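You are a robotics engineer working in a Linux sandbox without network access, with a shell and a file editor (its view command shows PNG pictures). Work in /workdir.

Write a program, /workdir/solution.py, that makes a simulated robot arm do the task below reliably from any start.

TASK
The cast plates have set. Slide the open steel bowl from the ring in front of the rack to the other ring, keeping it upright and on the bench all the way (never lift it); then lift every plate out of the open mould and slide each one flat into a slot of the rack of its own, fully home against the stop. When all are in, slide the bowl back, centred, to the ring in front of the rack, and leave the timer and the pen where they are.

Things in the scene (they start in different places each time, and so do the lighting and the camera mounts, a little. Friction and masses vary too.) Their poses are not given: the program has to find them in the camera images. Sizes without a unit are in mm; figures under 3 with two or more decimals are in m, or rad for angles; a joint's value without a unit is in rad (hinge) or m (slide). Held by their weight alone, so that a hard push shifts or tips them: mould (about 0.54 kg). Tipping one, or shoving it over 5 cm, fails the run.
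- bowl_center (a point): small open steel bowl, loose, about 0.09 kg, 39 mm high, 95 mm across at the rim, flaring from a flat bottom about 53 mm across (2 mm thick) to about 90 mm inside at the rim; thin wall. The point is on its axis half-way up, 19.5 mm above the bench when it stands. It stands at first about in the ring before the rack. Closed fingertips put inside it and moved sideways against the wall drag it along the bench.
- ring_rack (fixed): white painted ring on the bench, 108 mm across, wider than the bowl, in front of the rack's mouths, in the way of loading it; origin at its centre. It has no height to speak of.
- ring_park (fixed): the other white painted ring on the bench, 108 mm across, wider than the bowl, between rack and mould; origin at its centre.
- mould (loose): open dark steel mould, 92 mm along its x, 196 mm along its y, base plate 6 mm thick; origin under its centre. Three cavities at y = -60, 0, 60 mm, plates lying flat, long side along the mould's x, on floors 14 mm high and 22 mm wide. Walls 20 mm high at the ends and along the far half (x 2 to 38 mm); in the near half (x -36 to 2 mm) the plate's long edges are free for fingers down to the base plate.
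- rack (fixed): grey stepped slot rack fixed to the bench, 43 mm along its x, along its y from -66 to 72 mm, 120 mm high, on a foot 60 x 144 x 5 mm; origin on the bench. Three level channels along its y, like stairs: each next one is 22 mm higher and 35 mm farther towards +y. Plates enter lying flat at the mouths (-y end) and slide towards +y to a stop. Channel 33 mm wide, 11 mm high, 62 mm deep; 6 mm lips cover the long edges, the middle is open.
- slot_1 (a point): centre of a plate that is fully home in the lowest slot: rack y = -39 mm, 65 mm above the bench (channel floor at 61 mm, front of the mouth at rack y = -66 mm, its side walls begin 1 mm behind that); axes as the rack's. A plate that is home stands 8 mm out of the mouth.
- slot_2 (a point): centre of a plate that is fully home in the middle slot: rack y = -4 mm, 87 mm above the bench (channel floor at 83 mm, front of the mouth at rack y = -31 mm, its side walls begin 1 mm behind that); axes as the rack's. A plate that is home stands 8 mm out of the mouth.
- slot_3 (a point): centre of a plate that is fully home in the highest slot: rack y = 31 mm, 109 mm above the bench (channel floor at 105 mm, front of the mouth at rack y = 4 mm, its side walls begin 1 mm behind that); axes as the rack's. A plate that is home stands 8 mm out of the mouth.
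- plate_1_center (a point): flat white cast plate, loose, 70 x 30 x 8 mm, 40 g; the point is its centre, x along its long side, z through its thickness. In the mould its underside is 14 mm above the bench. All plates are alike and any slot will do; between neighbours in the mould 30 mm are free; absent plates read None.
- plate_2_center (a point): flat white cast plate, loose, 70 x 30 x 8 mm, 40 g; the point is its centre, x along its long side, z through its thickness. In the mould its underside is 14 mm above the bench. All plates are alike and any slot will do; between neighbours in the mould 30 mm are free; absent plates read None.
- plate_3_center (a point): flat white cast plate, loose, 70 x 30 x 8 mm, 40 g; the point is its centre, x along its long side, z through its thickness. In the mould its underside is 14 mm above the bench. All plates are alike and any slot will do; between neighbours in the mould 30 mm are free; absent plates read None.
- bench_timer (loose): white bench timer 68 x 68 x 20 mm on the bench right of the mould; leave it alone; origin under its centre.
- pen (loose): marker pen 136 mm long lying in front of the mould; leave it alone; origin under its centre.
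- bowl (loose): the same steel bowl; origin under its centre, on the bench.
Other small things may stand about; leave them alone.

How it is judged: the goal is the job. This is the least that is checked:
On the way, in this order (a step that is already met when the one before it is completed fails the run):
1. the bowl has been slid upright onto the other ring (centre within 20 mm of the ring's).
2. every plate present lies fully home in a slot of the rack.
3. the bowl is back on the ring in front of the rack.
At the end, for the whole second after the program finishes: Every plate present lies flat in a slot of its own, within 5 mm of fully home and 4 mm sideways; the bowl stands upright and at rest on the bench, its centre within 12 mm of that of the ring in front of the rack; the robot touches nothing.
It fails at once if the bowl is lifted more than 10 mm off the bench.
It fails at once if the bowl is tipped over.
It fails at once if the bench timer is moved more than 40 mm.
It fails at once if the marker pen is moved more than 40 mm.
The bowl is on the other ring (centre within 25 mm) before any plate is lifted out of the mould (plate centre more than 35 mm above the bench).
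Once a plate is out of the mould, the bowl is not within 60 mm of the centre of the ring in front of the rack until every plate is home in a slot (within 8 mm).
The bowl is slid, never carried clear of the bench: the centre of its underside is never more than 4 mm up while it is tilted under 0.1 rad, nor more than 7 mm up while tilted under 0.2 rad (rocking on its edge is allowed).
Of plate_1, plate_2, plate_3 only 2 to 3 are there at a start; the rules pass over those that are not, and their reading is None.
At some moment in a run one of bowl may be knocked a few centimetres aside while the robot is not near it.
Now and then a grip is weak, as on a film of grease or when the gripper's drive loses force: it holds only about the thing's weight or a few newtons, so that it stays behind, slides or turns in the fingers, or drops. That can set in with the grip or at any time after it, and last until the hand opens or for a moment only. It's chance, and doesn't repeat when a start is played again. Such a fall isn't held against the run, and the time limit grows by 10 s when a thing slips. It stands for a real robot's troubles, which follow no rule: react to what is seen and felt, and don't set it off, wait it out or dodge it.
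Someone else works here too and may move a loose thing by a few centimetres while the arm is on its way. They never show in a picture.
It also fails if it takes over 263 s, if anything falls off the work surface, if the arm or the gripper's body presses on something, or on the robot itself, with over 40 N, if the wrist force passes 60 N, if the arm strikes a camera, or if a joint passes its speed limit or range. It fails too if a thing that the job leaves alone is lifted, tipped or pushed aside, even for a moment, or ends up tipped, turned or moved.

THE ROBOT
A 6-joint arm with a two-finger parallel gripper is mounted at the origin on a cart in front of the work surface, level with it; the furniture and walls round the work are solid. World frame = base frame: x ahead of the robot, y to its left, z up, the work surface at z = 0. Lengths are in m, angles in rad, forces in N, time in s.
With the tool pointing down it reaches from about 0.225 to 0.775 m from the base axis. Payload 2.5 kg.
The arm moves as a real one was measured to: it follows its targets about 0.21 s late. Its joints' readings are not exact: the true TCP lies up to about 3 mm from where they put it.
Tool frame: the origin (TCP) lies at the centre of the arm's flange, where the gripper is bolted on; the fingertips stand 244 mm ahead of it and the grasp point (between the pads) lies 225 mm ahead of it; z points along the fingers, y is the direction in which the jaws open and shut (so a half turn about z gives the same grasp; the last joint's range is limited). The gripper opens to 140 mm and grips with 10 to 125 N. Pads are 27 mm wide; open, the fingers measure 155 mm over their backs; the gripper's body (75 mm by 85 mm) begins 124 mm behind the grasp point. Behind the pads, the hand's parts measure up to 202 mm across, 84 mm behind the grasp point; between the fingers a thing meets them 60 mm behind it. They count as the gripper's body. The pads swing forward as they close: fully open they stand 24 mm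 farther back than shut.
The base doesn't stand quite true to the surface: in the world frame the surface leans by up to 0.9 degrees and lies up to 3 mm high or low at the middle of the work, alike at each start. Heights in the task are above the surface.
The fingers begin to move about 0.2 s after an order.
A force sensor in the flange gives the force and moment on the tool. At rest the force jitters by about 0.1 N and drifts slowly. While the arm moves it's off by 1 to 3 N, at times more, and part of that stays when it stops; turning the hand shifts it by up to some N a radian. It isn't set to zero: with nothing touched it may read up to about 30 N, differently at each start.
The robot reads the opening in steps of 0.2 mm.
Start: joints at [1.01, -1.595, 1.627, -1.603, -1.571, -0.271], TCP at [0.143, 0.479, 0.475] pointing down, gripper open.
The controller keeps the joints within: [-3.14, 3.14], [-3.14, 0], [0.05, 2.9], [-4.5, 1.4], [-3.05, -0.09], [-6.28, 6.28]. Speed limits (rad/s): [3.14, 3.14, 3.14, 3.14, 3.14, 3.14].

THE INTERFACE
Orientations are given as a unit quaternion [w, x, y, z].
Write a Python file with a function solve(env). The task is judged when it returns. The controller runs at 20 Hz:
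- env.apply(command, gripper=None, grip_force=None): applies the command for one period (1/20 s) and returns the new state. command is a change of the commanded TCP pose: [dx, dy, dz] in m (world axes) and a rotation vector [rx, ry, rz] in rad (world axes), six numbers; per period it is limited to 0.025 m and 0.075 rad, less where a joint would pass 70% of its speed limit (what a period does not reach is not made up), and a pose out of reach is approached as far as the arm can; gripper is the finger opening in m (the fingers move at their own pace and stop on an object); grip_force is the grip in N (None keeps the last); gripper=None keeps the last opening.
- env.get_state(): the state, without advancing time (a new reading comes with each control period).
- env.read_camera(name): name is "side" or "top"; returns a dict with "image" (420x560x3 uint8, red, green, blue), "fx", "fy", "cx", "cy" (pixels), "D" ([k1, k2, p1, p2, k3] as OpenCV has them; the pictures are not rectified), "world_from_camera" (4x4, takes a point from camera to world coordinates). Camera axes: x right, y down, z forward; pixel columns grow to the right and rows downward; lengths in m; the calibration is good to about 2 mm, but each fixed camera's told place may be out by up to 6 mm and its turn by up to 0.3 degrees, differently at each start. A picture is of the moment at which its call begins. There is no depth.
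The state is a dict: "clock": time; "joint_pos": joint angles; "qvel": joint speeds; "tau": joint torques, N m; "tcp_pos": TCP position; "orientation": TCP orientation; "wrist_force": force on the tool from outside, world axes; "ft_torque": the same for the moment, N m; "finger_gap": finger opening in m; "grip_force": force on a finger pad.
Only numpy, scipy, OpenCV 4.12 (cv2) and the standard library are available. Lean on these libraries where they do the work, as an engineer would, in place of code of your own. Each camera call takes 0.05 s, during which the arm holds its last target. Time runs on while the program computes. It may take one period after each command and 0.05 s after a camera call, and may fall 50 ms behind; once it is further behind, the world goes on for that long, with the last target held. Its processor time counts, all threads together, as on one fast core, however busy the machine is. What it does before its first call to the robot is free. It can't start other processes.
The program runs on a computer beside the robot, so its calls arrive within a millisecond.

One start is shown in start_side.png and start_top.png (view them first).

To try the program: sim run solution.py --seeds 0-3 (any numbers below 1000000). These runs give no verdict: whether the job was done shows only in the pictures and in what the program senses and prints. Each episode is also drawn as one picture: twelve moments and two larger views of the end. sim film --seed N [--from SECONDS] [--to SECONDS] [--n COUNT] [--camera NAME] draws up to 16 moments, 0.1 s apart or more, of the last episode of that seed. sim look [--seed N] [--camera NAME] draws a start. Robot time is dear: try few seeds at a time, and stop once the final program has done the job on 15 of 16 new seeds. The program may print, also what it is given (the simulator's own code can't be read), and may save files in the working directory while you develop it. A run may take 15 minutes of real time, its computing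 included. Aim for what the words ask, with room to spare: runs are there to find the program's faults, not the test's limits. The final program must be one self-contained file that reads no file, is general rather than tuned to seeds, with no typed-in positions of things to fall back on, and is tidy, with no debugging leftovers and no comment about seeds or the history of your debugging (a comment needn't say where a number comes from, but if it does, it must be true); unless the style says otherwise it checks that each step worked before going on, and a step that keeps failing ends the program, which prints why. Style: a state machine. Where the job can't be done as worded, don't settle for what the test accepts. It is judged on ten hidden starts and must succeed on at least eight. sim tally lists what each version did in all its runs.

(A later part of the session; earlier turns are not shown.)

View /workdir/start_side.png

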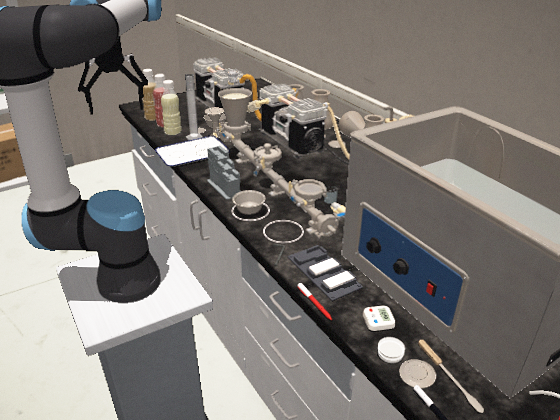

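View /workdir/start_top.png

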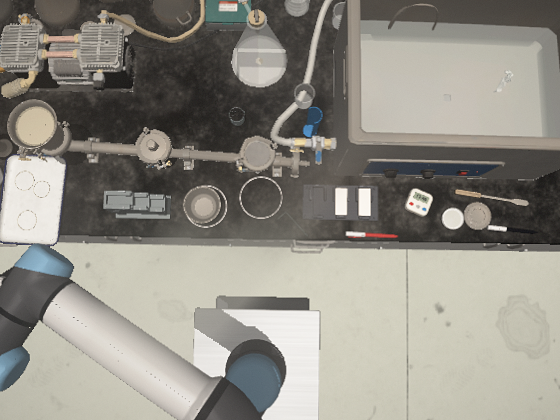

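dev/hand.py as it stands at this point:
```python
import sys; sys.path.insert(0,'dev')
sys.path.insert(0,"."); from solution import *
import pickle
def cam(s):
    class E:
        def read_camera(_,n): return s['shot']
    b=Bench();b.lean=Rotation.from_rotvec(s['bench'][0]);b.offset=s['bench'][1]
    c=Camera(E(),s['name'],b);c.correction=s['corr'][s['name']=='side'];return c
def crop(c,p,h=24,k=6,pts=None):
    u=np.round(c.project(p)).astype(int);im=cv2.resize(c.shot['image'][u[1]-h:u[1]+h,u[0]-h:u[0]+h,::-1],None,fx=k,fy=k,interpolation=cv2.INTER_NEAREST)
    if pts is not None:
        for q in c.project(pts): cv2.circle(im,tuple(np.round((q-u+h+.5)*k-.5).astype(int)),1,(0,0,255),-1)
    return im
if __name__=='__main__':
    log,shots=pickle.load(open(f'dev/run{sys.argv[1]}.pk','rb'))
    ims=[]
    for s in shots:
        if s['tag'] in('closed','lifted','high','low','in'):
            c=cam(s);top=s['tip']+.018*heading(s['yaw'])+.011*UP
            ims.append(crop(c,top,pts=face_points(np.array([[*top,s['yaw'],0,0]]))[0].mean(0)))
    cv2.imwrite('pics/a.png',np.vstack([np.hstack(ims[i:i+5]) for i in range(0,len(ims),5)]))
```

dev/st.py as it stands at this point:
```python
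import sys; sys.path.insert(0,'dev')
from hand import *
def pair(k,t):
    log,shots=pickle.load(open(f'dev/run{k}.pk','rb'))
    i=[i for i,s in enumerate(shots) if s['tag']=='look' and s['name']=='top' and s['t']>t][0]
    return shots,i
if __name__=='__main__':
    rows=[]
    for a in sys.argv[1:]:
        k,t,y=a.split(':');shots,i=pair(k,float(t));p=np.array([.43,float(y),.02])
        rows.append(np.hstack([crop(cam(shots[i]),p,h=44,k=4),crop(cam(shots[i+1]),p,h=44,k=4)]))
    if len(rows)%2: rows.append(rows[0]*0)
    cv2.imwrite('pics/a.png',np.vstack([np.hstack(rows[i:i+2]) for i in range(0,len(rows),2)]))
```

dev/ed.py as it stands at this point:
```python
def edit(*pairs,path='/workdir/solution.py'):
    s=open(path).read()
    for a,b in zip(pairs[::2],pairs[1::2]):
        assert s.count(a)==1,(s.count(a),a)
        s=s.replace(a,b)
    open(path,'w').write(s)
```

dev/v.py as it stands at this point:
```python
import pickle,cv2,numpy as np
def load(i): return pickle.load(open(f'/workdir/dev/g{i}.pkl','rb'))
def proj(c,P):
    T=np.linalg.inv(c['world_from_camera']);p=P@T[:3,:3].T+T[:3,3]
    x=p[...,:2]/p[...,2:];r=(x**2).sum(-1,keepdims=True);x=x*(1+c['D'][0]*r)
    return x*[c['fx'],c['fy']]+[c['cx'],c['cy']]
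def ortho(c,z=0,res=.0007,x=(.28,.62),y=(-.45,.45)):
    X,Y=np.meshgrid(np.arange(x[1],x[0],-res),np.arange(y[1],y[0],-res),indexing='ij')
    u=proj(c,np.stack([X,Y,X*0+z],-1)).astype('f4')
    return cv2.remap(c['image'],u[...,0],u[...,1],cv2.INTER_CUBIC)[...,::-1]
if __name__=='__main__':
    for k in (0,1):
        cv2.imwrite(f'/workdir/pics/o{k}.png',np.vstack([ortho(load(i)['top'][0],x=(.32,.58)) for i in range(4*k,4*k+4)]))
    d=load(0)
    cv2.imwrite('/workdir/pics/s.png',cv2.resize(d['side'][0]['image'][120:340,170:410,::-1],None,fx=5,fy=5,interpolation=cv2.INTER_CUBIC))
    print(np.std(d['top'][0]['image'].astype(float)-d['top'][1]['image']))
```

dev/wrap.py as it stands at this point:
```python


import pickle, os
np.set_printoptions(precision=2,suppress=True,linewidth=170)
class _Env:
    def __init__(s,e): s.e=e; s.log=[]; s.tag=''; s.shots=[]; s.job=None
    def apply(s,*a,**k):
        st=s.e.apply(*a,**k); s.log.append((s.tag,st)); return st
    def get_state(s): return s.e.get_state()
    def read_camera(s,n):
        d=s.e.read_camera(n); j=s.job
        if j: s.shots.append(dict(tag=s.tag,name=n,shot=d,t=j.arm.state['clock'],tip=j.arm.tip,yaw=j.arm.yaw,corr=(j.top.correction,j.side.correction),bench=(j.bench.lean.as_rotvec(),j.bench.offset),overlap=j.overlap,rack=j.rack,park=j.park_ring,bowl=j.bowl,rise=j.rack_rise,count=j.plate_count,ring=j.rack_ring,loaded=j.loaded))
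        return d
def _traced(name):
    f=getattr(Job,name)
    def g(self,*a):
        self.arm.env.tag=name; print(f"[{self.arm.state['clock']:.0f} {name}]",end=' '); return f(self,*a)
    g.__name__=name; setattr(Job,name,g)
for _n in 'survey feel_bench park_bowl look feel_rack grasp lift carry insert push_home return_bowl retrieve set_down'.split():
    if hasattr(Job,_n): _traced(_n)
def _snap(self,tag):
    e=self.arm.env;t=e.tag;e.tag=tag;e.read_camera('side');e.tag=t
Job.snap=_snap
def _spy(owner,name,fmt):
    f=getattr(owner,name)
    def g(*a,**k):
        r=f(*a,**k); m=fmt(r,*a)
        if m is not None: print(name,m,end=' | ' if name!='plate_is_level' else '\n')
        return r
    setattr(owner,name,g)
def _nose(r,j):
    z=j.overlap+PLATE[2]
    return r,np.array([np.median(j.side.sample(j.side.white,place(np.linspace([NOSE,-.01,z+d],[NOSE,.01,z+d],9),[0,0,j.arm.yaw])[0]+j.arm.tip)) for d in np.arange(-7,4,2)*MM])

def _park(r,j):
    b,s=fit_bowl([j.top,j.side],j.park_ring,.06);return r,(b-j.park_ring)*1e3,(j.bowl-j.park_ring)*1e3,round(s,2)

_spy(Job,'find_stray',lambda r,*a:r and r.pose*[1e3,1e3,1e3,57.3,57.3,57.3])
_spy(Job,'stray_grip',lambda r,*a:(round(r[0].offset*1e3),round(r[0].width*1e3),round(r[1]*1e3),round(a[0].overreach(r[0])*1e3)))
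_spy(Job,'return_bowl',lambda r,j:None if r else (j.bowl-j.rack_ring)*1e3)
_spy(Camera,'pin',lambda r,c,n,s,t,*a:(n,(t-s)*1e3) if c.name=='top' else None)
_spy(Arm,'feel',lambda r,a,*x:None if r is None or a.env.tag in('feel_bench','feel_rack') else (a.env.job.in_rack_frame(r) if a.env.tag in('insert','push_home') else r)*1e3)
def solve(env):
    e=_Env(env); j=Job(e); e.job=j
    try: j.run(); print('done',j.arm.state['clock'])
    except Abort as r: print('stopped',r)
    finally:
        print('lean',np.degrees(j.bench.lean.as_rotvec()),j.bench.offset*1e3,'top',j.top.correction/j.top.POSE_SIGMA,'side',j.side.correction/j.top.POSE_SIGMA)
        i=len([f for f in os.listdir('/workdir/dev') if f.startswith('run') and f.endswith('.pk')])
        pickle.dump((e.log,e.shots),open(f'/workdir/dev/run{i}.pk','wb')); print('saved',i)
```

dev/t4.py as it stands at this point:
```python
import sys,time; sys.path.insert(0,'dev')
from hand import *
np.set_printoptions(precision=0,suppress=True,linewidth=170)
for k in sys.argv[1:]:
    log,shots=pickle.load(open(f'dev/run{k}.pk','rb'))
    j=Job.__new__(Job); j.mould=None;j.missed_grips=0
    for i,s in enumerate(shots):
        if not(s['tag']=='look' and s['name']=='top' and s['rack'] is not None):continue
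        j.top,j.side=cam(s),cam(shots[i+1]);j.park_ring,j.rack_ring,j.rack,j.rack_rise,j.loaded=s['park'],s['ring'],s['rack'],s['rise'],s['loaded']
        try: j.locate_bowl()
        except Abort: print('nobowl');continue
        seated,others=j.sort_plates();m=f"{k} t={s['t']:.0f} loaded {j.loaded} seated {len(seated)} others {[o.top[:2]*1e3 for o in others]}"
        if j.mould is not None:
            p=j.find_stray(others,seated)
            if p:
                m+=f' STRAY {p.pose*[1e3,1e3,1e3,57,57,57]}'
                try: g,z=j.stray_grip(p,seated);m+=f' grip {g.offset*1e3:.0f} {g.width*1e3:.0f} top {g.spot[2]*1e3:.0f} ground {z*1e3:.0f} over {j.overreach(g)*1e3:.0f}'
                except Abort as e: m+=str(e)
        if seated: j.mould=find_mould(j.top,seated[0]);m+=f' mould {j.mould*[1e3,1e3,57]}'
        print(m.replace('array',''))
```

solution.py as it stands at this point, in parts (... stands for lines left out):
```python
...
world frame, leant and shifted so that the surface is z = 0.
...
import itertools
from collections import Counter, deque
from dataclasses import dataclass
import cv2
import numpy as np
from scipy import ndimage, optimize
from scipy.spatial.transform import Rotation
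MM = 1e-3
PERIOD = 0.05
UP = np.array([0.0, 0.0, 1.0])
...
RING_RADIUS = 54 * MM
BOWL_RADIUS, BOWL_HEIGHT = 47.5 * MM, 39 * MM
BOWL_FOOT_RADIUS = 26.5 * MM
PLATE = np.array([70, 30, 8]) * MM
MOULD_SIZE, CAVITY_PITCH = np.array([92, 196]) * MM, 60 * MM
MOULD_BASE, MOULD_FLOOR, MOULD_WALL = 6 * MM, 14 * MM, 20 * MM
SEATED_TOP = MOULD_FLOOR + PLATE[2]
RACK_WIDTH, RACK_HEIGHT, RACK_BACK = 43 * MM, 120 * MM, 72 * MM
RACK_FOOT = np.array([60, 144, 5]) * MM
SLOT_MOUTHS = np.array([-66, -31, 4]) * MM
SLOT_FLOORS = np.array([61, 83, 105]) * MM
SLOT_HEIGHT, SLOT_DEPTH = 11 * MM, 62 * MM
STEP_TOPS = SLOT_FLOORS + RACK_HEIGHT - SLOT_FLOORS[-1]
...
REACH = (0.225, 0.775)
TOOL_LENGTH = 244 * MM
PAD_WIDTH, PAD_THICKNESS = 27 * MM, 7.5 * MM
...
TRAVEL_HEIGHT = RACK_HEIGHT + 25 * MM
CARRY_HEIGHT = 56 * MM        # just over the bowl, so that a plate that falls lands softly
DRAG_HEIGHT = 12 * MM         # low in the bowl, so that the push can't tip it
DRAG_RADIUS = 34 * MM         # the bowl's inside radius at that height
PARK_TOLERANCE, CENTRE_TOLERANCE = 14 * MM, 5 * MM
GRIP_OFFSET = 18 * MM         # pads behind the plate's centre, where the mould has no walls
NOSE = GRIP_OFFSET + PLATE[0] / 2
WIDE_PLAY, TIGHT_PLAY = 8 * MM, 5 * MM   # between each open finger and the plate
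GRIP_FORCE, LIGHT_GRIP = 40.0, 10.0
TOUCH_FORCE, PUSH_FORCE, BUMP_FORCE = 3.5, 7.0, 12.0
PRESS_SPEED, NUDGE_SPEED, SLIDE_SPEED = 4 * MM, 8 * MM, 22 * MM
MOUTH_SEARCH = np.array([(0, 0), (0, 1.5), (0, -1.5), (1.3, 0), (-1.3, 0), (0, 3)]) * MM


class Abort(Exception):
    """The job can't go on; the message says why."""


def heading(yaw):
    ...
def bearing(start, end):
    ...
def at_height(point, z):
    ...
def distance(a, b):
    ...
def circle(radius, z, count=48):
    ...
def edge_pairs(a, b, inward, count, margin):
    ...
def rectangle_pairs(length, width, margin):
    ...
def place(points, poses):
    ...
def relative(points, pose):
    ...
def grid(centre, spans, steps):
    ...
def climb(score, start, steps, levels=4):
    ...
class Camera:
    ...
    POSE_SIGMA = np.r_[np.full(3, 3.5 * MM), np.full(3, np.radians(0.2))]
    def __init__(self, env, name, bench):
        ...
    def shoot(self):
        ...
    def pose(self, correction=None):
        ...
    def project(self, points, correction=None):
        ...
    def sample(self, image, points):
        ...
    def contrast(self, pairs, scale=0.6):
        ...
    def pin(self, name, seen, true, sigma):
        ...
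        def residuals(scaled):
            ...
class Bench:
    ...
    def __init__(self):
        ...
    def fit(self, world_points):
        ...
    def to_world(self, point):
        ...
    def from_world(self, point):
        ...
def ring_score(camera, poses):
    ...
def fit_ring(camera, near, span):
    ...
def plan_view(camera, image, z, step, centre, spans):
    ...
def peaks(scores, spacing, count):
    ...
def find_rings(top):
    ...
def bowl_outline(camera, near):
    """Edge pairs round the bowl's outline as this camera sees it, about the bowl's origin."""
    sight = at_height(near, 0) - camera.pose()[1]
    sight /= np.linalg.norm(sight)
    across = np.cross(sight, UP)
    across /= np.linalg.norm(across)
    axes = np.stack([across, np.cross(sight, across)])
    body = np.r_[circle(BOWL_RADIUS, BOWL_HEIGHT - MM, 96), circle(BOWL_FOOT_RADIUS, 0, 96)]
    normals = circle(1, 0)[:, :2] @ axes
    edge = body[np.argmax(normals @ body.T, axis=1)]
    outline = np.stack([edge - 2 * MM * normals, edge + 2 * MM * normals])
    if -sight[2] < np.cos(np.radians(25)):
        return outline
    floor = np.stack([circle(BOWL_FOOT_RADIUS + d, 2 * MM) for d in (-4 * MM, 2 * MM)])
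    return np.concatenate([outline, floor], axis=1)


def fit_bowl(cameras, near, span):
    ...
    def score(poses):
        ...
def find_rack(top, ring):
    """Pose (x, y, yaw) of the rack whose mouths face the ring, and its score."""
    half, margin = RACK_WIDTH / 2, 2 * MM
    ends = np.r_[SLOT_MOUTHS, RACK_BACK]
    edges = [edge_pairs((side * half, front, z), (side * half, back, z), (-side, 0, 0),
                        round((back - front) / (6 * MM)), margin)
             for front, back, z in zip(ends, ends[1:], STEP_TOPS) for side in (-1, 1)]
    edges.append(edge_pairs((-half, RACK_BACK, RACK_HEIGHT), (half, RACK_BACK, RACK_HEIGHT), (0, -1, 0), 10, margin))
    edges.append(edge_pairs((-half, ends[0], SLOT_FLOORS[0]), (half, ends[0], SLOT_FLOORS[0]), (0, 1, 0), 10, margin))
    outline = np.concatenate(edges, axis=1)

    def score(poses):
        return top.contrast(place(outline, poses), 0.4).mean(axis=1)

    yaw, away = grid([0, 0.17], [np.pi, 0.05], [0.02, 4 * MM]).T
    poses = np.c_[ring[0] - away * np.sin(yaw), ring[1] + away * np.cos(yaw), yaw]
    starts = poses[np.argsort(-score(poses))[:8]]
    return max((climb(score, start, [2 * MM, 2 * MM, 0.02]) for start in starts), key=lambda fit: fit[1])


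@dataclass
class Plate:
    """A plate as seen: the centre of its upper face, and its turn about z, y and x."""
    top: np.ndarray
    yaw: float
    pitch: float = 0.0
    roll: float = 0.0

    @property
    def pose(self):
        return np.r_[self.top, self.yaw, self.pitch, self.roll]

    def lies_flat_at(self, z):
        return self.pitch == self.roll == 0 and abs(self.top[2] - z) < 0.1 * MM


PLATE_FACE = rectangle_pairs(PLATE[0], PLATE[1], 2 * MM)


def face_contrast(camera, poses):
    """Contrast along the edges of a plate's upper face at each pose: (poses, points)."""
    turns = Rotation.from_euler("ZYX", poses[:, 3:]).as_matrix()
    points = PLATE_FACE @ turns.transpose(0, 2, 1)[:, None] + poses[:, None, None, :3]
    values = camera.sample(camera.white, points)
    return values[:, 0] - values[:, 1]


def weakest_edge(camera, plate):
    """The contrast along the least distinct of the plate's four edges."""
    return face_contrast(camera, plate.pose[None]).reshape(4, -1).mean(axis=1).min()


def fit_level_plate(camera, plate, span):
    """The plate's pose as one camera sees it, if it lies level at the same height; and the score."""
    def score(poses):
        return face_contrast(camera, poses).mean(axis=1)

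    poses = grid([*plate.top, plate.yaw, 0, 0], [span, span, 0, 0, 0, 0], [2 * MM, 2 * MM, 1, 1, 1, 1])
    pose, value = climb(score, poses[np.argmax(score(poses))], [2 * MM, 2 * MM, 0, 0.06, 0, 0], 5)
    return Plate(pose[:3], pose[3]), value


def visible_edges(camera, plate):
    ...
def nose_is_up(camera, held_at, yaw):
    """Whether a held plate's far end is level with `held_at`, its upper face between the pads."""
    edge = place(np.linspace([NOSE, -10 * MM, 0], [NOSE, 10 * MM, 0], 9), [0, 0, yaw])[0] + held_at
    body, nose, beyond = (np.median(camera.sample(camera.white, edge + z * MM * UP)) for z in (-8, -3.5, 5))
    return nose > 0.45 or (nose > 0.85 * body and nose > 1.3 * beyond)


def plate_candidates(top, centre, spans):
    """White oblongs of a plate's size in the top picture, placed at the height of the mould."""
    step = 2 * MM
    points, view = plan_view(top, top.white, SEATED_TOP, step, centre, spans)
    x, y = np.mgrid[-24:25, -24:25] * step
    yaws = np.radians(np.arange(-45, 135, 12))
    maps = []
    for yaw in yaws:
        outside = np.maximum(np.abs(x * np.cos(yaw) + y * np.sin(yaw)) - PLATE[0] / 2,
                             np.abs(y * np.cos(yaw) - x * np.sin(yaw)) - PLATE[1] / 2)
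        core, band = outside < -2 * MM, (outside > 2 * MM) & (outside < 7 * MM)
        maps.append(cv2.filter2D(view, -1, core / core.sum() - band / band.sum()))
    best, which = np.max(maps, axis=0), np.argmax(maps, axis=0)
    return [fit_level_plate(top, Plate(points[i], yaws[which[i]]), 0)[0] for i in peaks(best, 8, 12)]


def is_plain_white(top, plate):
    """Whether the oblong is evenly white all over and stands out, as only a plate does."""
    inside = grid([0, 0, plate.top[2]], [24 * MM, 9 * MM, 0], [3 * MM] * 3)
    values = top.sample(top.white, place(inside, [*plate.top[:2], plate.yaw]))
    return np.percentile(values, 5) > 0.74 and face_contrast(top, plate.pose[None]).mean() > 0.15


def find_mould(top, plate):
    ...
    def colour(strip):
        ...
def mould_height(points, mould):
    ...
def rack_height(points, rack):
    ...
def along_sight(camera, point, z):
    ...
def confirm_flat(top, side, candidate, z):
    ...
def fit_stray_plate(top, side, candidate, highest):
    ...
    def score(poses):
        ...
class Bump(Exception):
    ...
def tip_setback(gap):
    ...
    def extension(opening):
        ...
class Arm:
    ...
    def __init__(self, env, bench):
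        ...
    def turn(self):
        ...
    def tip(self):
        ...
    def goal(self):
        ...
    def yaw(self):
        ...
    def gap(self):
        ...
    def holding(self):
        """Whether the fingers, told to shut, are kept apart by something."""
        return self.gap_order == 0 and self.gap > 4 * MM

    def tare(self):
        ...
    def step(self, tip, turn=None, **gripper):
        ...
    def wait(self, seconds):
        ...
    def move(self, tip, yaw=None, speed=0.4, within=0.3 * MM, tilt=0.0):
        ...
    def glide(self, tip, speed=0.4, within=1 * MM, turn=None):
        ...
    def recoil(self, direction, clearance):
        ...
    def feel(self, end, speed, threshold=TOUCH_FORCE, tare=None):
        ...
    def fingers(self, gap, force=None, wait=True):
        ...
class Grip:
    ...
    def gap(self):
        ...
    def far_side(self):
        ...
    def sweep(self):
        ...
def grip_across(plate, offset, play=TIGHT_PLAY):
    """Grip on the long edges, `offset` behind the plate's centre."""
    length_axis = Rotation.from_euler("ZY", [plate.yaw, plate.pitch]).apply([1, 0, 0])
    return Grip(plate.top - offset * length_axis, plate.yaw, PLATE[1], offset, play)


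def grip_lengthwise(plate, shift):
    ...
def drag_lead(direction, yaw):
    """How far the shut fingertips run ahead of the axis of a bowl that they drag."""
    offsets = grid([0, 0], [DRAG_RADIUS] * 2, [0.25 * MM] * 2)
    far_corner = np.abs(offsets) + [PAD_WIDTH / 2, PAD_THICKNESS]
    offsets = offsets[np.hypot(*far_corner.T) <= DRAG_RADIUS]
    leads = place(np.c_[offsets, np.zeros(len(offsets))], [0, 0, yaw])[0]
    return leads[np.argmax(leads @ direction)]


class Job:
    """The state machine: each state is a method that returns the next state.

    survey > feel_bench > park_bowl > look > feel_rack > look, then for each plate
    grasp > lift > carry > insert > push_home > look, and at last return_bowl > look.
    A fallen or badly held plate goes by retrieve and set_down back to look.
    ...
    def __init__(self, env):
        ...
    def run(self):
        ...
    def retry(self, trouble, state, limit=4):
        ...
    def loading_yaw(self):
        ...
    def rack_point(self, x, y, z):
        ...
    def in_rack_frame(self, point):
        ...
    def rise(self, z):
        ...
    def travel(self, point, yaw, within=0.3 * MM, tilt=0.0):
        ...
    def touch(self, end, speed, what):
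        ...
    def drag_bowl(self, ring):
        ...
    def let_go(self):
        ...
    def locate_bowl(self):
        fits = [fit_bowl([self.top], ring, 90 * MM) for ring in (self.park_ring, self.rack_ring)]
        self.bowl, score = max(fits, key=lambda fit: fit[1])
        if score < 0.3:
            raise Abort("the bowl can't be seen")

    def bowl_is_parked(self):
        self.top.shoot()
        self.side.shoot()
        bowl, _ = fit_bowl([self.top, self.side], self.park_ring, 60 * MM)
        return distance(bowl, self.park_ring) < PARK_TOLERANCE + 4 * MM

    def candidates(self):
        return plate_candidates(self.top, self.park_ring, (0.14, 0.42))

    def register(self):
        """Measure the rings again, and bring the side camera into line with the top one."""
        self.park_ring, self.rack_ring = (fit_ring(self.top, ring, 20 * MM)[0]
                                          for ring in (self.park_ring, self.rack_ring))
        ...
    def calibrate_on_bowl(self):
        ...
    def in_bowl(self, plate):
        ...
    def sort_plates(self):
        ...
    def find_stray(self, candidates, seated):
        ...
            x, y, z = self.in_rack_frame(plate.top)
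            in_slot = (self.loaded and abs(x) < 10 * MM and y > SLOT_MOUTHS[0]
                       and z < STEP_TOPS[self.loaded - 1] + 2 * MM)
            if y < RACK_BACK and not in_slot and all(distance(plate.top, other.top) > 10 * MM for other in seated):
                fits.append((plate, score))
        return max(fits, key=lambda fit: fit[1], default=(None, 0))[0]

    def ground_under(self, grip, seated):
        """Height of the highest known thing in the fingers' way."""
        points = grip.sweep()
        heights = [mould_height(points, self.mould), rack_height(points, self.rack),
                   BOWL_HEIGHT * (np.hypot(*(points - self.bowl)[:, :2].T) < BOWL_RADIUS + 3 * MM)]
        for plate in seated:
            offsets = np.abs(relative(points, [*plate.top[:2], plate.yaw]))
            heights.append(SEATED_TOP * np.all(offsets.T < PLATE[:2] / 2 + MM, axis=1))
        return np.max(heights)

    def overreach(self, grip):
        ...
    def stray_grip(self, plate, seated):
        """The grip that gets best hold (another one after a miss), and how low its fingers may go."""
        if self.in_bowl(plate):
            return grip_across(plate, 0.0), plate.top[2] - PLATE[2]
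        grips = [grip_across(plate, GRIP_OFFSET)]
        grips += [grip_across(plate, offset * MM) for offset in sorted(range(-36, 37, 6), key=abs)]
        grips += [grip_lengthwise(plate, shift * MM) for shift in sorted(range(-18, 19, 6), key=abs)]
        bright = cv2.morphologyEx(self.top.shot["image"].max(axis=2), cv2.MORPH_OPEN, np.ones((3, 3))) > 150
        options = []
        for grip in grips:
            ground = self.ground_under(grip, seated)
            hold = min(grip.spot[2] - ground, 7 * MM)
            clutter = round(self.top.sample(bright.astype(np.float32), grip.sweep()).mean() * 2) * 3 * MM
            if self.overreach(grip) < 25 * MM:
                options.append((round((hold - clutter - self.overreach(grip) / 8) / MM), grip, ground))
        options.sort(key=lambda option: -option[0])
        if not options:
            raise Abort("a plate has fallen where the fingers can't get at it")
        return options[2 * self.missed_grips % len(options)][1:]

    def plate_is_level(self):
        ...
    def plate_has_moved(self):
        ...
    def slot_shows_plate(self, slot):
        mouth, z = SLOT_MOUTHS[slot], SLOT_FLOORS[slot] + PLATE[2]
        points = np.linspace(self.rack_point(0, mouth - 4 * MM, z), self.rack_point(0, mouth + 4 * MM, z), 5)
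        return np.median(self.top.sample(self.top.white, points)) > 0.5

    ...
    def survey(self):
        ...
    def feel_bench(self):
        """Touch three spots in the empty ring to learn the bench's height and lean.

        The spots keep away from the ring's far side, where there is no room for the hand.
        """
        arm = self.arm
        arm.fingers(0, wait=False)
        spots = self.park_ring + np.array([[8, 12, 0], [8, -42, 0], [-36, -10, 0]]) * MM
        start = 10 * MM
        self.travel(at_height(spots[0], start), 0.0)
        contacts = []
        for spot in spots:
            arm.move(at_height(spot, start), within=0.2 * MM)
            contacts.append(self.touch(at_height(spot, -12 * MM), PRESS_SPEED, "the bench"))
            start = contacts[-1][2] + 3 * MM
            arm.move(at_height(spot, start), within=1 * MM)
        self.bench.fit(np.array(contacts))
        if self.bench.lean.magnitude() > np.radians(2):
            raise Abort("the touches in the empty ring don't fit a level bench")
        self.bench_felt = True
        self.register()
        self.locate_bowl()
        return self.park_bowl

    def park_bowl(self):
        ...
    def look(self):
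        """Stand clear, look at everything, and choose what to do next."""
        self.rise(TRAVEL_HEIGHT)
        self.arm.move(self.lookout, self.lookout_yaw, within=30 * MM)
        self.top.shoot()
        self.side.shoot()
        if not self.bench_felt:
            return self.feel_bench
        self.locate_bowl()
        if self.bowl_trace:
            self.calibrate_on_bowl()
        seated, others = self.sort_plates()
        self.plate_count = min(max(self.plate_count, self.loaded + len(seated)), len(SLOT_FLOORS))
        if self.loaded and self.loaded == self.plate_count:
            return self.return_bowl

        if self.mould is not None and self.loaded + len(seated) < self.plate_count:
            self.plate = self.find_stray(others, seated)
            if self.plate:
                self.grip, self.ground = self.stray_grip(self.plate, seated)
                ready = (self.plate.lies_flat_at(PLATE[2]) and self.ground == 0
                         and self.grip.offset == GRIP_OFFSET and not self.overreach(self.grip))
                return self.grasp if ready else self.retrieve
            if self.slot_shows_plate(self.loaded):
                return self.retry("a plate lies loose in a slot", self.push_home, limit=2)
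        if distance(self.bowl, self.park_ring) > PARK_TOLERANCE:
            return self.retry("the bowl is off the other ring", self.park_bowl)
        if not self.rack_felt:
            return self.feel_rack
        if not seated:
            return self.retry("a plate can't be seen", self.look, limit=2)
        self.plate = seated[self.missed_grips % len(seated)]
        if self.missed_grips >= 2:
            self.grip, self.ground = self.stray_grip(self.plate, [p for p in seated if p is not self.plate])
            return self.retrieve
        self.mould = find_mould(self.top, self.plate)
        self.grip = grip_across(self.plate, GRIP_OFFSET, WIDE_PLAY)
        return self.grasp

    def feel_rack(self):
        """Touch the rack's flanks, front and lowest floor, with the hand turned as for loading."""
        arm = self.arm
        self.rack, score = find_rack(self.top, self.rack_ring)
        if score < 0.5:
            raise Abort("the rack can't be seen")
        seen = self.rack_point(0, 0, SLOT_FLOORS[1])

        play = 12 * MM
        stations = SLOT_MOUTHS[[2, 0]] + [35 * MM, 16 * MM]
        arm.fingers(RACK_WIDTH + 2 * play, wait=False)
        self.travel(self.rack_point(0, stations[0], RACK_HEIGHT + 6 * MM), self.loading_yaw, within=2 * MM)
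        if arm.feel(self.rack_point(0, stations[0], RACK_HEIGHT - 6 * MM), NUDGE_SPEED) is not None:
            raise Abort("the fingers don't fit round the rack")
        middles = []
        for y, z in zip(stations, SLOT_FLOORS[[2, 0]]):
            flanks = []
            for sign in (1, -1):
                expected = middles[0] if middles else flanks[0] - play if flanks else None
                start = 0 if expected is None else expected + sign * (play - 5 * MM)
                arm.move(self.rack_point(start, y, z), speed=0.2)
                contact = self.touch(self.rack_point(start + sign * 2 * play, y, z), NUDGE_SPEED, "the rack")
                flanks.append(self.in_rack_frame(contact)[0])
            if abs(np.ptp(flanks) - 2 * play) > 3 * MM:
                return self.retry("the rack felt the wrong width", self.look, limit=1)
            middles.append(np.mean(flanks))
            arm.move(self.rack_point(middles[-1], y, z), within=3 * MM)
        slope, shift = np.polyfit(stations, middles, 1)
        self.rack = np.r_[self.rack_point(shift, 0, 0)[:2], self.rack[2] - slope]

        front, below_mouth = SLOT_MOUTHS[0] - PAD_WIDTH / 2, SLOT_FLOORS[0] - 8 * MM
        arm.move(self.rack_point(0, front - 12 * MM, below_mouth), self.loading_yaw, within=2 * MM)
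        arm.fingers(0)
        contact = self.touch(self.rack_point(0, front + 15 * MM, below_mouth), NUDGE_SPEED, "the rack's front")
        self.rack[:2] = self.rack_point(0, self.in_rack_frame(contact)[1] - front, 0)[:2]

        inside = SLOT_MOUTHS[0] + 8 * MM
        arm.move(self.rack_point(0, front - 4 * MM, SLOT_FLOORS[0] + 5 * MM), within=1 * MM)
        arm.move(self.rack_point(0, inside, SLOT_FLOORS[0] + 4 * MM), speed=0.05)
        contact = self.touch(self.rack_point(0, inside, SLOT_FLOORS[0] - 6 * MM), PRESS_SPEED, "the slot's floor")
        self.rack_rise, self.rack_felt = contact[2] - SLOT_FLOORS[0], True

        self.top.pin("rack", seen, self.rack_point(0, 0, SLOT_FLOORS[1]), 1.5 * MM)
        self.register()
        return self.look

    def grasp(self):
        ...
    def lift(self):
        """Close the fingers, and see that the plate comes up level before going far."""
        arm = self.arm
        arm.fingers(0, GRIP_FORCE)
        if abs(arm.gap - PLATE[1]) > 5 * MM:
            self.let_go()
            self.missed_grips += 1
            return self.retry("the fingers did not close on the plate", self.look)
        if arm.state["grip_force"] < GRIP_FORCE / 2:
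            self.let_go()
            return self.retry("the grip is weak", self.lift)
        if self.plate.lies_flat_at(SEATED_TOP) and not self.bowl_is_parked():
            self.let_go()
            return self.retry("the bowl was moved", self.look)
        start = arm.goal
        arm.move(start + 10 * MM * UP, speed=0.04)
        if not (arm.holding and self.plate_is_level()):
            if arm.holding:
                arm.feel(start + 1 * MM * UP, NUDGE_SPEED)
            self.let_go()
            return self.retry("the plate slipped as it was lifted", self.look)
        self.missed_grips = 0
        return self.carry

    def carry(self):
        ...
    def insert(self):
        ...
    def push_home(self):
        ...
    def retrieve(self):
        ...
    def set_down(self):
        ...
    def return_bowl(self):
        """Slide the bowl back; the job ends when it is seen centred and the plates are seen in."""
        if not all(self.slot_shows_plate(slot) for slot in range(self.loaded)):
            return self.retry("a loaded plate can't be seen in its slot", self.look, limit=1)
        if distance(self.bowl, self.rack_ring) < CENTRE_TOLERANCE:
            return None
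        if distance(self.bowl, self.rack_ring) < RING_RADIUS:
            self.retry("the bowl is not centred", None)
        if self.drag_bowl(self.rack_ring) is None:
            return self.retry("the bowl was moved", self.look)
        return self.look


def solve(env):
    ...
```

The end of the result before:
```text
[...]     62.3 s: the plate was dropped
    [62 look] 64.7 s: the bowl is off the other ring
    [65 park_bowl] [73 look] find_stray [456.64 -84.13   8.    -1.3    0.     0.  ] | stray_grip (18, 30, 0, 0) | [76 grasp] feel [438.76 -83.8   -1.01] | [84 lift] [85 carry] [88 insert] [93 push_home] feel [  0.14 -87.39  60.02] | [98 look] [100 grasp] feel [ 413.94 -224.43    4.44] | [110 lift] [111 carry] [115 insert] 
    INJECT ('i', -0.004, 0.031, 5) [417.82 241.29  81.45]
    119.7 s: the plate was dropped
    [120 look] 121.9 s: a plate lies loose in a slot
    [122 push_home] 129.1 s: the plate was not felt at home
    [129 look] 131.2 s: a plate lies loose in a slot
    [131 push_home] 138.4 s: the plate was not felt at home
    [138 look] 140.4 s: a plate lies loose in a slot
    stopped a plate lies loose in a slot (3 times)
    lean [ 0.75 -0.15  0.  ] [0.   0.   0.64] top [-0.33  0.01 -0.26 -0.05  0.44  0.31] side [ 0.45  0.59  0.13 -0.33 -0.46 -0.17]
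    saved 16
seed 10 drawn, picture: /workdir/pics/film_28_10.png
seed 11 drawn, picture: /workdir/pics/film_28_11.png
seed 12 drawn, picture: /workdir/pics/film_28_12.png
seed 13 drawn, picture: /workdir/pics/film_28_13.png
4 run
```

```bash
cd /workdir; python3 - <<'E'
import sys; sys.path.insert(0,'dev')
from hand import *
from st import pair
np.set_printoptions(precision=1,suppress=True,linewidth=170)
ims=[]
shots,i=pair(15,22); c=cam(shots[i]); print(shots[i]['park'],[fit_bowl([c],r,.09) for r in(shots[i]['park'],shots[i]['ring'])])
ims+=[crop(cam(shots[i]),shots[i]['park'],h=36,k=4),crop(cam(shots[i+1]),shots[i]['park'],h=36,k=4)]
for t in (120,130):
    shots,i=pair(16,t);p=at_height(shots[i]['rack'],.08);ims+=[crop(cam(shots[i]),p,h=36,k=4),crop(cam(shots[i+1]),p,h=36,k=4)]
for k in(17,18):
    log,shots=pickle.load(open(f'dev/run{k}.pk','rb'))
    S=[s for s in shots if s['tag'] in('lift','carry') and s['name']=='side' and s['t']>139]
    for s in (S[:2] if k==17 else S[:1]+S[3:]):
        top=s['tip']+.018*heading(s['yaw'])+(.008+s['overlap'])*UP
        ims.append(crop(cam(s),top,pts=place(rectangle_pairs(.07,.03,0)[0],[0,0,s['yaw']])[0]+top))
    for t,s in log:
        if t=='carry' and k==18 and s['clock']>188: print(round(s['grip_force'],1),s['finger_gap'],end='; ')
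while len(ims)%4: ims.append(ims[0]*0)
cv2.imwrite('pics/a.png',np.vstack([np.hstack(ims[i:i+4]) for i in range(0,len(ims),4)]))
E
```

View /workdir/pics/a.png

```text
[0.4 0.  0. ] [(array([0.4, 0. , 0. ]), 0.30697956681251526), (array([0.4, 0.2, 0. ]), 0.178206205368042)]
6.7 0.02952; 46.1 0.02688; 46.1 0.02688; 46.1 0.02688; 46.1 0.02688; 46.1 0.02688; 46.1 0.02688; 46.1 0.02688; 46.1 0.02688; 46.1 0.02688; 46.1 0.02688; 46.1 0.02688; 46.1 0.02688; 46.1 0.02688; 46.1 0.02688; 46.1 0.02688; 46.1 0.02688; 46.1 0.02688; 46.1 0.02688; 46.1 0.02688; 46.1 0.02688; 46.1 0.02688; 46.1 0.02688; 46.1 0.02688; 46.1 0.02688; 46.1 0.02688; 46.1 0.02688; 46.1 0.02688;
```

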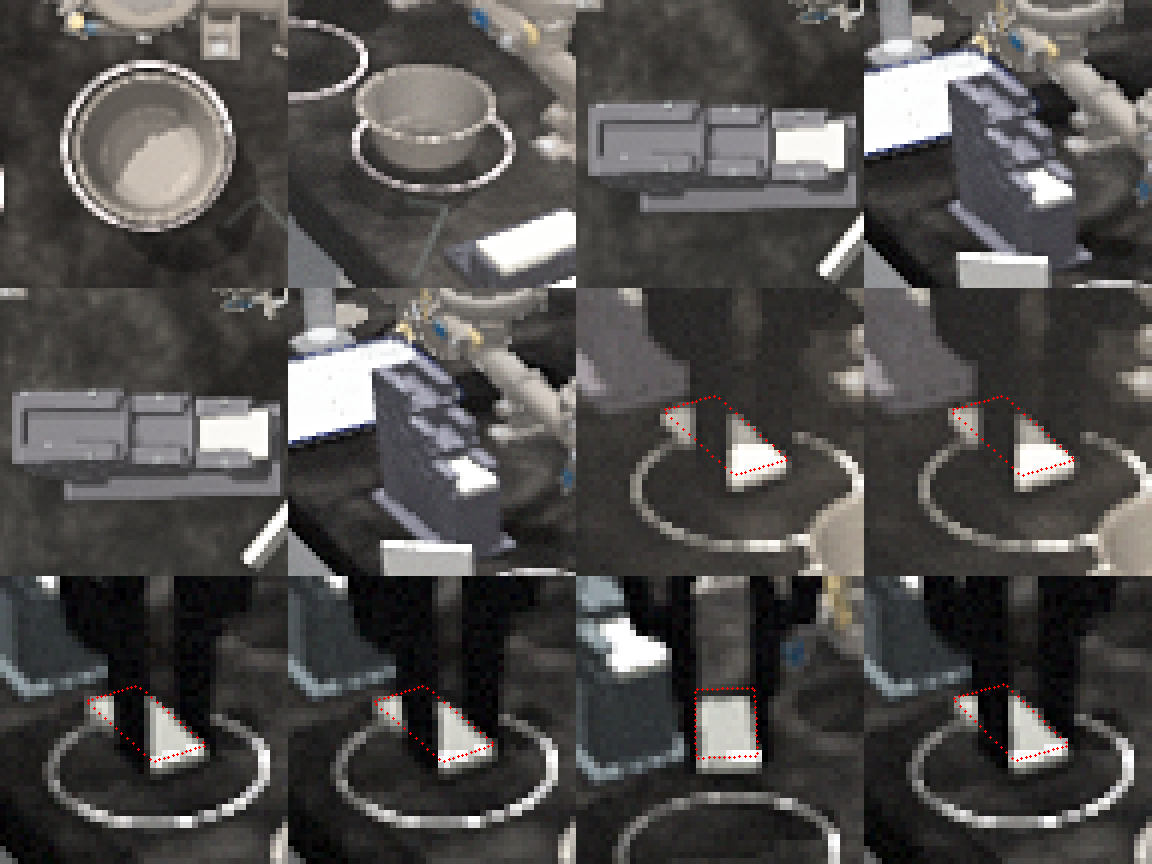

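```bash
cd /workdir; python3 - <<'E'
import sys; sys.path.insert(0,'dev')
from ed import edit
edit('''    floor = np.stack([circle(BOWL_FOOT_RADIUS + d, 2 * MM) for d in (-4 * MM, 2 * MM)])
    return np.concatenate([outline, floor], axis=1)
''','''    floor = np.stack([circle(BOWL_FOOT_RADIUS + d, 2 * MM) for d in (-4 * MM, 2 * MM)])
    rim = np.stack([circle(BOWL_RADIUS + d, BOWL_HEIGHT) for d in (-1.5 * MM, -6 * MM)])
    return np.concatenate([outline, floor, rim], axis=1)   # from above, the floor and rim show too
''',
'''        fits = [fit_bowl([self.top], ring, 90 * MM) for ring in (self.park_ring, self.rack_ring)]
        self.bowl, score = max(fits, key=lambda fit: fit[1])
        if score < 0.3:
            raise Abort("the bowl can't be seen")
''','''        fits = [fit_bowl([self.top, self.side], ring, 81 * MM) for ring in (self.park_ring, self.rack_ring)]
        bowl, score = max(fits, key=lambda fit: fit[1])
        if score < 0.3:
            raise Abort("no upright bowl can be seen")
        self.bowl = fit_bowl([self.top], bowl, 3 * MM)[0]
''',
'''    roll: float = 0.0

''','''    roll: float = 0.0
    width: float = PLATE[1]     # of the upper face; the thickness if the plate stands on edge

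''',
'''PLATE_FACE = rectangle_pairs(PLATE[0], PLATE[1], 2 * MM)


def face_contrast(camera, poses):''','''def face_contrast(camera, poses, width=PLATE[1]):''',
'''    points = PLATE_FACE @ turns.transpose(0, 2, 1)[:, None] + poses[:, None, None, :3]''',
'''    face = rectangle_pairs(PLATE[0], width, 2 * MM)
    points = face @ turns.transpose(0, 2, 1)[:, None] + poses[:, None, None, :3]''',
'face_contrast(camera, plate.pose[None]).reshape','face_contrast(camera, plate.pose[None], plate.width).reshape',
'''        return face_contrast(camera, poses).mean(axis=1)''','''        return face_contrast(camera, poses, plate.width).mean(axis=1)''',
'return Plate(pose[:3], pose[3]), value','return Plate(pose[:3], pose[3], width=plate.width), value',
'def plate_candidates(top, centre, spans):','def plate_candidates(top, centre, spans, width):',
'x * np.sin(yaw)) - PLATE[1] / 2)','x * np.sin(yaw)) - width / 2)',
'core, band = outside < -2 * MM, (','core, band = outside < -1 * MM, (',
'np.arange(-45, 135, 12)','np.arange(-45, 135, 10)',
'''    return [fit_level_plate(top, Plate(points[i], yaws[which[i]]), 0)[0] for i in peaks(best, 8, 12)]''',
'''    return [fit_level_plate(top, Plate(points[i], yaws[which[i]], width=width), 0)[0]
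            for i in peaks(best, 8, 12)]''',
'''    inside = grid([0, 0, plate.top[2]], [24 * MM, 9 * MM, 0], [3 * MM] * 3)
''','''    spans = [24 * MM, 9 * MM, 0] if plate.width == PLATE[1] else [30 * MM, 0, 0]
    inside = grid([0, 0, plate.top[2]], spans, [3 * MM] * 3)
''',
'''    return np.percentile(values, 5) > 0.74 and face_contrast(top, plate.pose[None]).mean() > 0.15''',
'''    return np.percentile(values, 5) > WHITE and face_contrast(top, plate.pose[None], plate.width).mean() > 0.15''',
'''MOUTH_SEARCH =''','''WHITE = 0.74                  # a lit plate is brighter than this, the rack darker
MOUTH_SEARCH =''',
'plate.yaw, PLATE[1], offset, play)','plate.yaw, plate.width, offset, play)',
'''    def candidates(self):
        return plate_candidates(self.top, self.park_ring, (0.14, 0.42))''','''    def candidates(self, width=PLATE[1]):
        return plate_candidates(self.top, self.park_ring, (0.14, 0.42), width)''',
'''    def ground_under(''','''    def find_plate_on_edge(self):
        """A fallen plate that stands on a long edge, or None."""
        for plate in self.candidates(PLATE[2]):
            if is_plain_white(self.top, plate) and weakest_edge(self.top, plate) > 0.12:
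                ground = mould_height(plate.top[None], self.mould)[0]
                plate.top = along_sight(self.top, plate.top, ground + PLATE[1])
                if self.side.sample(self.side.white, plate.top[None] - 8 * MM * UP)[0] > 0.35:
                    return plate
        return None

    def ground_under(''',
'self.plate = self.find_stray(others, seated)','self.plate = self.find_stray(others, seated) or self.find_plate_on_edge()',
'''        grips += [grip_lengthwise(plate, shift * MM) for shift in sorted(range(-18, 19, 6), key=abs)]
''','''        if plate.width == PLATE[1]:
            grips += [grip_lengthwise(plate, shift * MM) for shift in sorted(range(-18, 19, 6), key=abs)]
''',
'''        self.let_go()
        return self.look

    def return_bowl''','''        if self.grip.width == PLATE[2]:
            return self.topple
        self.let_go()
        return self.look

    def topple(self):
        """Knock over the plate that has been set down on edge, with one open finger."""
        arm, gap = self.arm, 2 * PLATE[1]
        arm.fingers(gap)
        arm.glide(at_height(arm.goal, PLATE[1] - 7 * MM))
        arm.glide(arm.goal + (gap / 2 + 10 * MM) * heading(self.rack[2]), 0.06)
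        return self.look

    def return_bowl''',
'self.gap > 4 * MM','self.gap > 3 * MM',
'''        if not (arm.holding and self.plate_is_level()):
''','''        if not arm.holding or (seated and not self.plate_is_level()):   # elsewhere a finger may hide it
''',
'''        if self.plate.lies_flat_at(SEATED_TOP) and not self.bowl_is_parked():''','''        if seated and not self.bowl_is_parked():''',
'''        arm = self.arm
        arm.fingers(0, GRIP_FORCE)
''','''        arm, seated = self.arm, self.plate.lies_flat_at(SEATED_TOP)
        arm.fingers(0, GRIP_FORCE)
''',
'''        points = np.linspace(self.rack_point(0, mouth - 4 * MM, z), self.rack_point(0, mouth + 4 * MM, z), 5)
        return np.median(self.top.sample(self.top.white, points)) > 0.5''','''        points = np.linspace(self.rack_point(0, mouth + 5 * MM, z), self.rack_point(0, mouth + 13 * MM, z), 5)
        return np.median(self.top.sample(self.top.white, points)) > WHITE''',
'''the job ends when it is seen centred and the plates are seen in."""
        if not all(self.slot_shows_plate(slot) for slot in range(self.loaded)):
            return self.retry("a loaded plate can't be seen in its slot", self.look, limit=1)
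''','''the job ends when it is seen centred."""
''',
'''goes by retrieve and set_down back to look.''','''goes by retrieve, set_down and topple back to look.''')
edit("retrieve set_down'","retrieve set_down topple'","_spy(Job,'stray_grip'","_spy(Job,'find_plate_on_edge',lambda r,*a:r and r.pose*[1e3,1e3,1e3,57.3,57.3,57.3])\n_spy(Job,'stray_grip'",path='dev/wrap.py')
edit("p=j.find_stray(others,seated)","p=j.find_stray(others,seated) or j.find_plate_on_edge()",path='dev/t4.py')
E
python3 dev/t4.py 2 3 4 6 7 8 9 10 11 12 13 14 16 17 18 | grep -E "STRAY|nobowl" | awk '!s[$1 $12 $13 $14]++' | cut -c1-170
cat > dev/t5.py <<'E'
import sys; sys.path.insert(0,'dev')
from hand import *
np.set_printoptions(precision=1,suppress=True,linewidth=190)
for k in [2,3,4,6,7,8,9,10,11,15,16,17,18]:
    log,shots=pickle.load(open(f'dev/run{k}.pk','rb'));o=[]
    I=[i for i,s in enumerate(shots) if s['tag']=='look' and s['name']=='top']
    for i in I[:3]+I[-1:]:
        s=shots[i];t,d=cam(s),cam(shots[i+1])
        f=sorted([fit_bowl([t,d],r,.081) for r in(s['park'],s['ring'])],key=lambda x:-x[1]);a=fit_bowl([t],f[0][0],.003);b=fit_bowl([d],f[0][0],.006)
        o.append(f"{f[0][1]:.2f}/{f[1][1]:.2f} t{a[1]:.2f} s{b[1]:.2f} {(b[0]-a[0])[:2]*1e3}")
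    print(k,' | '.join(o))
import v
class Env:
    def __init__(s,d): s.d=d
    def read_camera(s,n): return s.d[n][0]
for i in range(8):
    top=Camera(Env(v.load(i)),'top',Bench());print([round(fit_bowl([top],r,.045)[1],2) for r,_ in find_rings(top)],end='')
E
python3 dev/t5.py
```

```text
8 t=134 loaded 2 seated 1 others [([284., 388.])] STRAY [285. 391.  11.  90.  -3. -14.] grip 18 30 top 10 ground 0 over 0 mould [ 433. -194.   -2.]
11 t=72 loaded 0 seated 1 others [([428., 123.])] STRAY [430. 124.   8.  23.   0.   0.] grip 18 30 top 8 ground 0 over 0 mould [ 432. -206.   -3.]
11 t=115 loaded 1 seated 0 others [([439.,  -6.])] STRAY [438.  -7.  28.  73.   0.   0.] grip 0 30 top 28 ground 20 over 0
11 t=132 loaded 1 seated 0 others [([429., 160.])] STRAY [432. 162.   8.  91.   0.   0.] grip 18 30 top 8 ground 0 over 0
12 t=94 loaded 0 seated 2 others [([423.,  -7.])] STRAY [422.  -8.  28.  63.   0.   0.] grip 0 30 top 28 ground 20 over 0 mould [ 423. -214.    3.]
13 t=66 loaded 0 seated 2 others [([423., 166.])] STRAY [425. 168.   8.  46.   0.   0.] grip 18 30 top 8 ground 0 over 0 mould [ 435. -226.    6.]
13 t=108 loaded 1 seated 1 others [([450., -87.])] STRAY [452. -88.   8.  34.   0.   0.] grip 0 30 top 8 ground 0 over 0 mould [ 435. -226.    6.]
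13 t=139 loaded 1 seated 1 others [([419., 164.])] STRAY [421. 166.   8.  85.   0.   0.] grip 18 30 top 8 ground 0 over 0 mould [ 435. -226.    6.]
13 t=183 loaded 2 seated 0 others [([ 423., -273.])] STRAY [ 423. -274.   22.  -44.   -7.    6.] grip -18 30 top 24 ground 20 over 14
13 t=206 loaded 2 seated 0 others [([ 423., -273.])] STRAY [ 423. -273.   22.  -44.   -7.   -4.] grip -18 30 top 24 ground 20 over 14
13 t=218 loaded 2 seated 0 others [([ 434., -266.])] STRAY [ 434. -266.   28.  -49.  -10.    4.] grip 6 30 top 27 ground 20 over 11
13 t=231 loaded 2 seated 0 others [([ 441., -258.])] STRAY [ 441. -258.   28.  113.    9.   -6.] grip -12 30 top 26 ground 20 over 25
14 t=122 loaded 1 seated 1 others [([439., -64.])] STRAY [442. -65.   8.   8.   0.   0.] grip 0 70 top 8 ground 0 over 0 mould [ 436. -205.    3.]
14 t=144 loaded 1 seated 1 others [([431., 156.])] STRAY [434. 158.   8.  94.   0.   0.] grip 18 30 top 8 ground 0 over 0 mould [ 436. -205.    3.]
nobowl
16 t=76 loaded 0 seated 1 others [([454., -84.])] STRAY [457. -84.   8.  -1.   0.   0.] grip 18 30 top 8 ground 0 over 0 mould [ 432. -226.   -4.]
16 t=122 loaded 1 seated 0 others [] STRAY [369. 255.  30. -40.   0.   0.] grip 18 8 top 30 ground 0 over 0
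17 t=117 loaded 1 seated 0 others [([433.,   4.])] STRAY [432.   4.  28.  81.   0.   0.] grip 0 30 top 28 ground 20 over 0
17 t=133 loaded 1 seated 0 others [([417., 153.])] STRAY [420. 155.   8.  91.   0.   0.] grip 18 30 top 8 ground 0 over 0
17 t=184 loaded 1 seated 0 others [([416., 153.])] STRAY [418. 155.   8.  90.   0.   0.] grip 18 30 top 8 ground 0 over 0
18 t=113 loaded 1 seated 1 others [([427., -85.])] STRAY [430. -86.   8.  76.   0.   0.] grip 0 30 top 8 ground 0 over 0 mould [ 424. -223.    5.]
18 t=130 loaded 1 seated 1 others [([409., 186.])] STRAY [411. 188.   8.  90.   0.   0.] grip 18 30 top 8 ground 0 over 0 mould [ 424. -223.    5.]
18 t=142 loaded 1 seated 1 others [([409., 186.])] STRAY [411. 188.   8.  91.   0.   0.] grip 18 30 top 8 ground 0 over 0 mould [ 424. -223.    5.]
18 t=180 loaded 1 seated 1 others [([409., 186.])] STRAY [411. 188.   8.  92.   0.   0.] grip 18 30 top 8 ground 0 over 0 mould [ 424. -223.    5.]
18 t=196 loaded 1 seated 1 others [([409., 187.])] STRAY [412. 189.   8.  89.   0.   0.] grip 18 30 top 8 ground 0 over 0 mould [ 424. -223.    5.]
2 0.57/0.17 t0.49 s0.65 [ 0.  -0.6] | 0.60/0.17 t0.56 s0.66 [0.4 1.1] | 0.58/0.17 t0.49 s0.69 [0.4 0.8] | 0.62/0.17 t0.51 s0.75 [0.6 0.6]
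3 0.61/0.17 t0.46 s0.77 [0.4 0.8] | 0.56/0.16 t0.50 s0.64 [0.4 0.9] | 0.59/0.17 t0.40 s0.79 [-0.6  0.9] | 0.60/0.17 t0.47 s0.73 [0.4 0.2]
4 0.57/0.16 t0.53 s0.61 [0.4 0.4] | 0.52/0.16 t0.49 s0.61 [1.5 1.7] | 0.58/0.14 t0.51 s0.65 [0.  1.1] | 0.66/0.15 t0.56 s0.77 [0.4 0.9]
6 0.62/0.14 t0.58 s0.69 [0.7 0.9] | 0.62/0.17 t0.52 s0.72 [0.6 1.1] | 0.62/0.18 t0.52 s0.73 [0.4 1.1] | 0.66/0.14 t0.54 s0.78 [0.4 0.7]
7 0.56/0.14 t0.44 s0.69 [0.2 0.8] | 0.55/0.14 t0.44 s0.67 [0.7 0.8] | 0.55/0.13 t0.44 s0.68 [0.7 0.8] | 0.62/0.15 t0.51 s0.73 [0.6 1.5]
8 0.55/0.16 t0.49 s0.63 [0.7 1.7] | 0.59/0.17 t0.46 s0.74 [-0.2  1.5] | 0.58/0.17 t0.46 s0.74 [-0.2  2.1] | 0.62/0.14 t0.53 s0.75 [-0.2  2.4]
9 0.60/0.16 t0.51 s0.70 [0.  1.3] | 0.62/0.16 t0.56 s0.70 [0.7 1.7] | 0.60/0.17 t0.52 s0.71 [0.2 1.7] | 0.60/0.15 t0.54 s0.68 [0.6 1.7]
10 0.57/0.14 t0.57 s0.61 [0.8 1.9] | 0.52/0.13 t0.55 s0.52 [-0.2  1.7] | 0.60/0.15 t0.56 s0.66 [0.9 1.1] | 0.57/0.15 t0.56 s0.62 [0.9 2.2]
11 0.66/0.15 t0.56 s0.75 [ 0.6 -0.4] | 0.63/0.16 t0.51 s0.77 [0.7 0.9] | 0.63/0.16 t0.51 s0.77 [0.6 1.3] | 0.63/0.16 t0.52 s0.76 [0.7 1.1]
15 0.52/0.15 t0.33 s0.71 [0.4 0.9] | 0.52/0.15 t0.33 s0.71 [0.4 0.9]
16 0.61/0.17 t0.48 s0.76 [0.7 1.3] | 0.62/0.18 t0.48 s0.77 [0.7 1.1] | 0.41/0.17 t0.41 s0.48 [1.5 3.4] | 0.63/0.21 t0.50 s0.77 [0.7 0.6]
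17 0.52/0.14 t0.40 s0.64 [0.2 1.1] | 0.52/0.14 t0.40 s0.65 [-0.2  0.9] | 0.50/0.50 t0.43 s0.58 [0.4 1.9] | 0.51/0.19 t0.41 s0.64 [0.6 2.1]
18 0.63/0.17 t0.59 s0.70 [0.2 2.1] | 0.62/0.18 t0.53 s0.73 [0.  1.5] | 0.63/0.18 t0.53 s0.73 [-0.4  0.7] | 0.62/0.22 t0.54 s0.71 [0.6 1.1]
[0.19, 0.49][0.17, 0.47][0.18, 0.5][0.17, 0.43][0.18, 0.53][0.17, 0.47][0.16, 0.53][0.18, 0.56]
```

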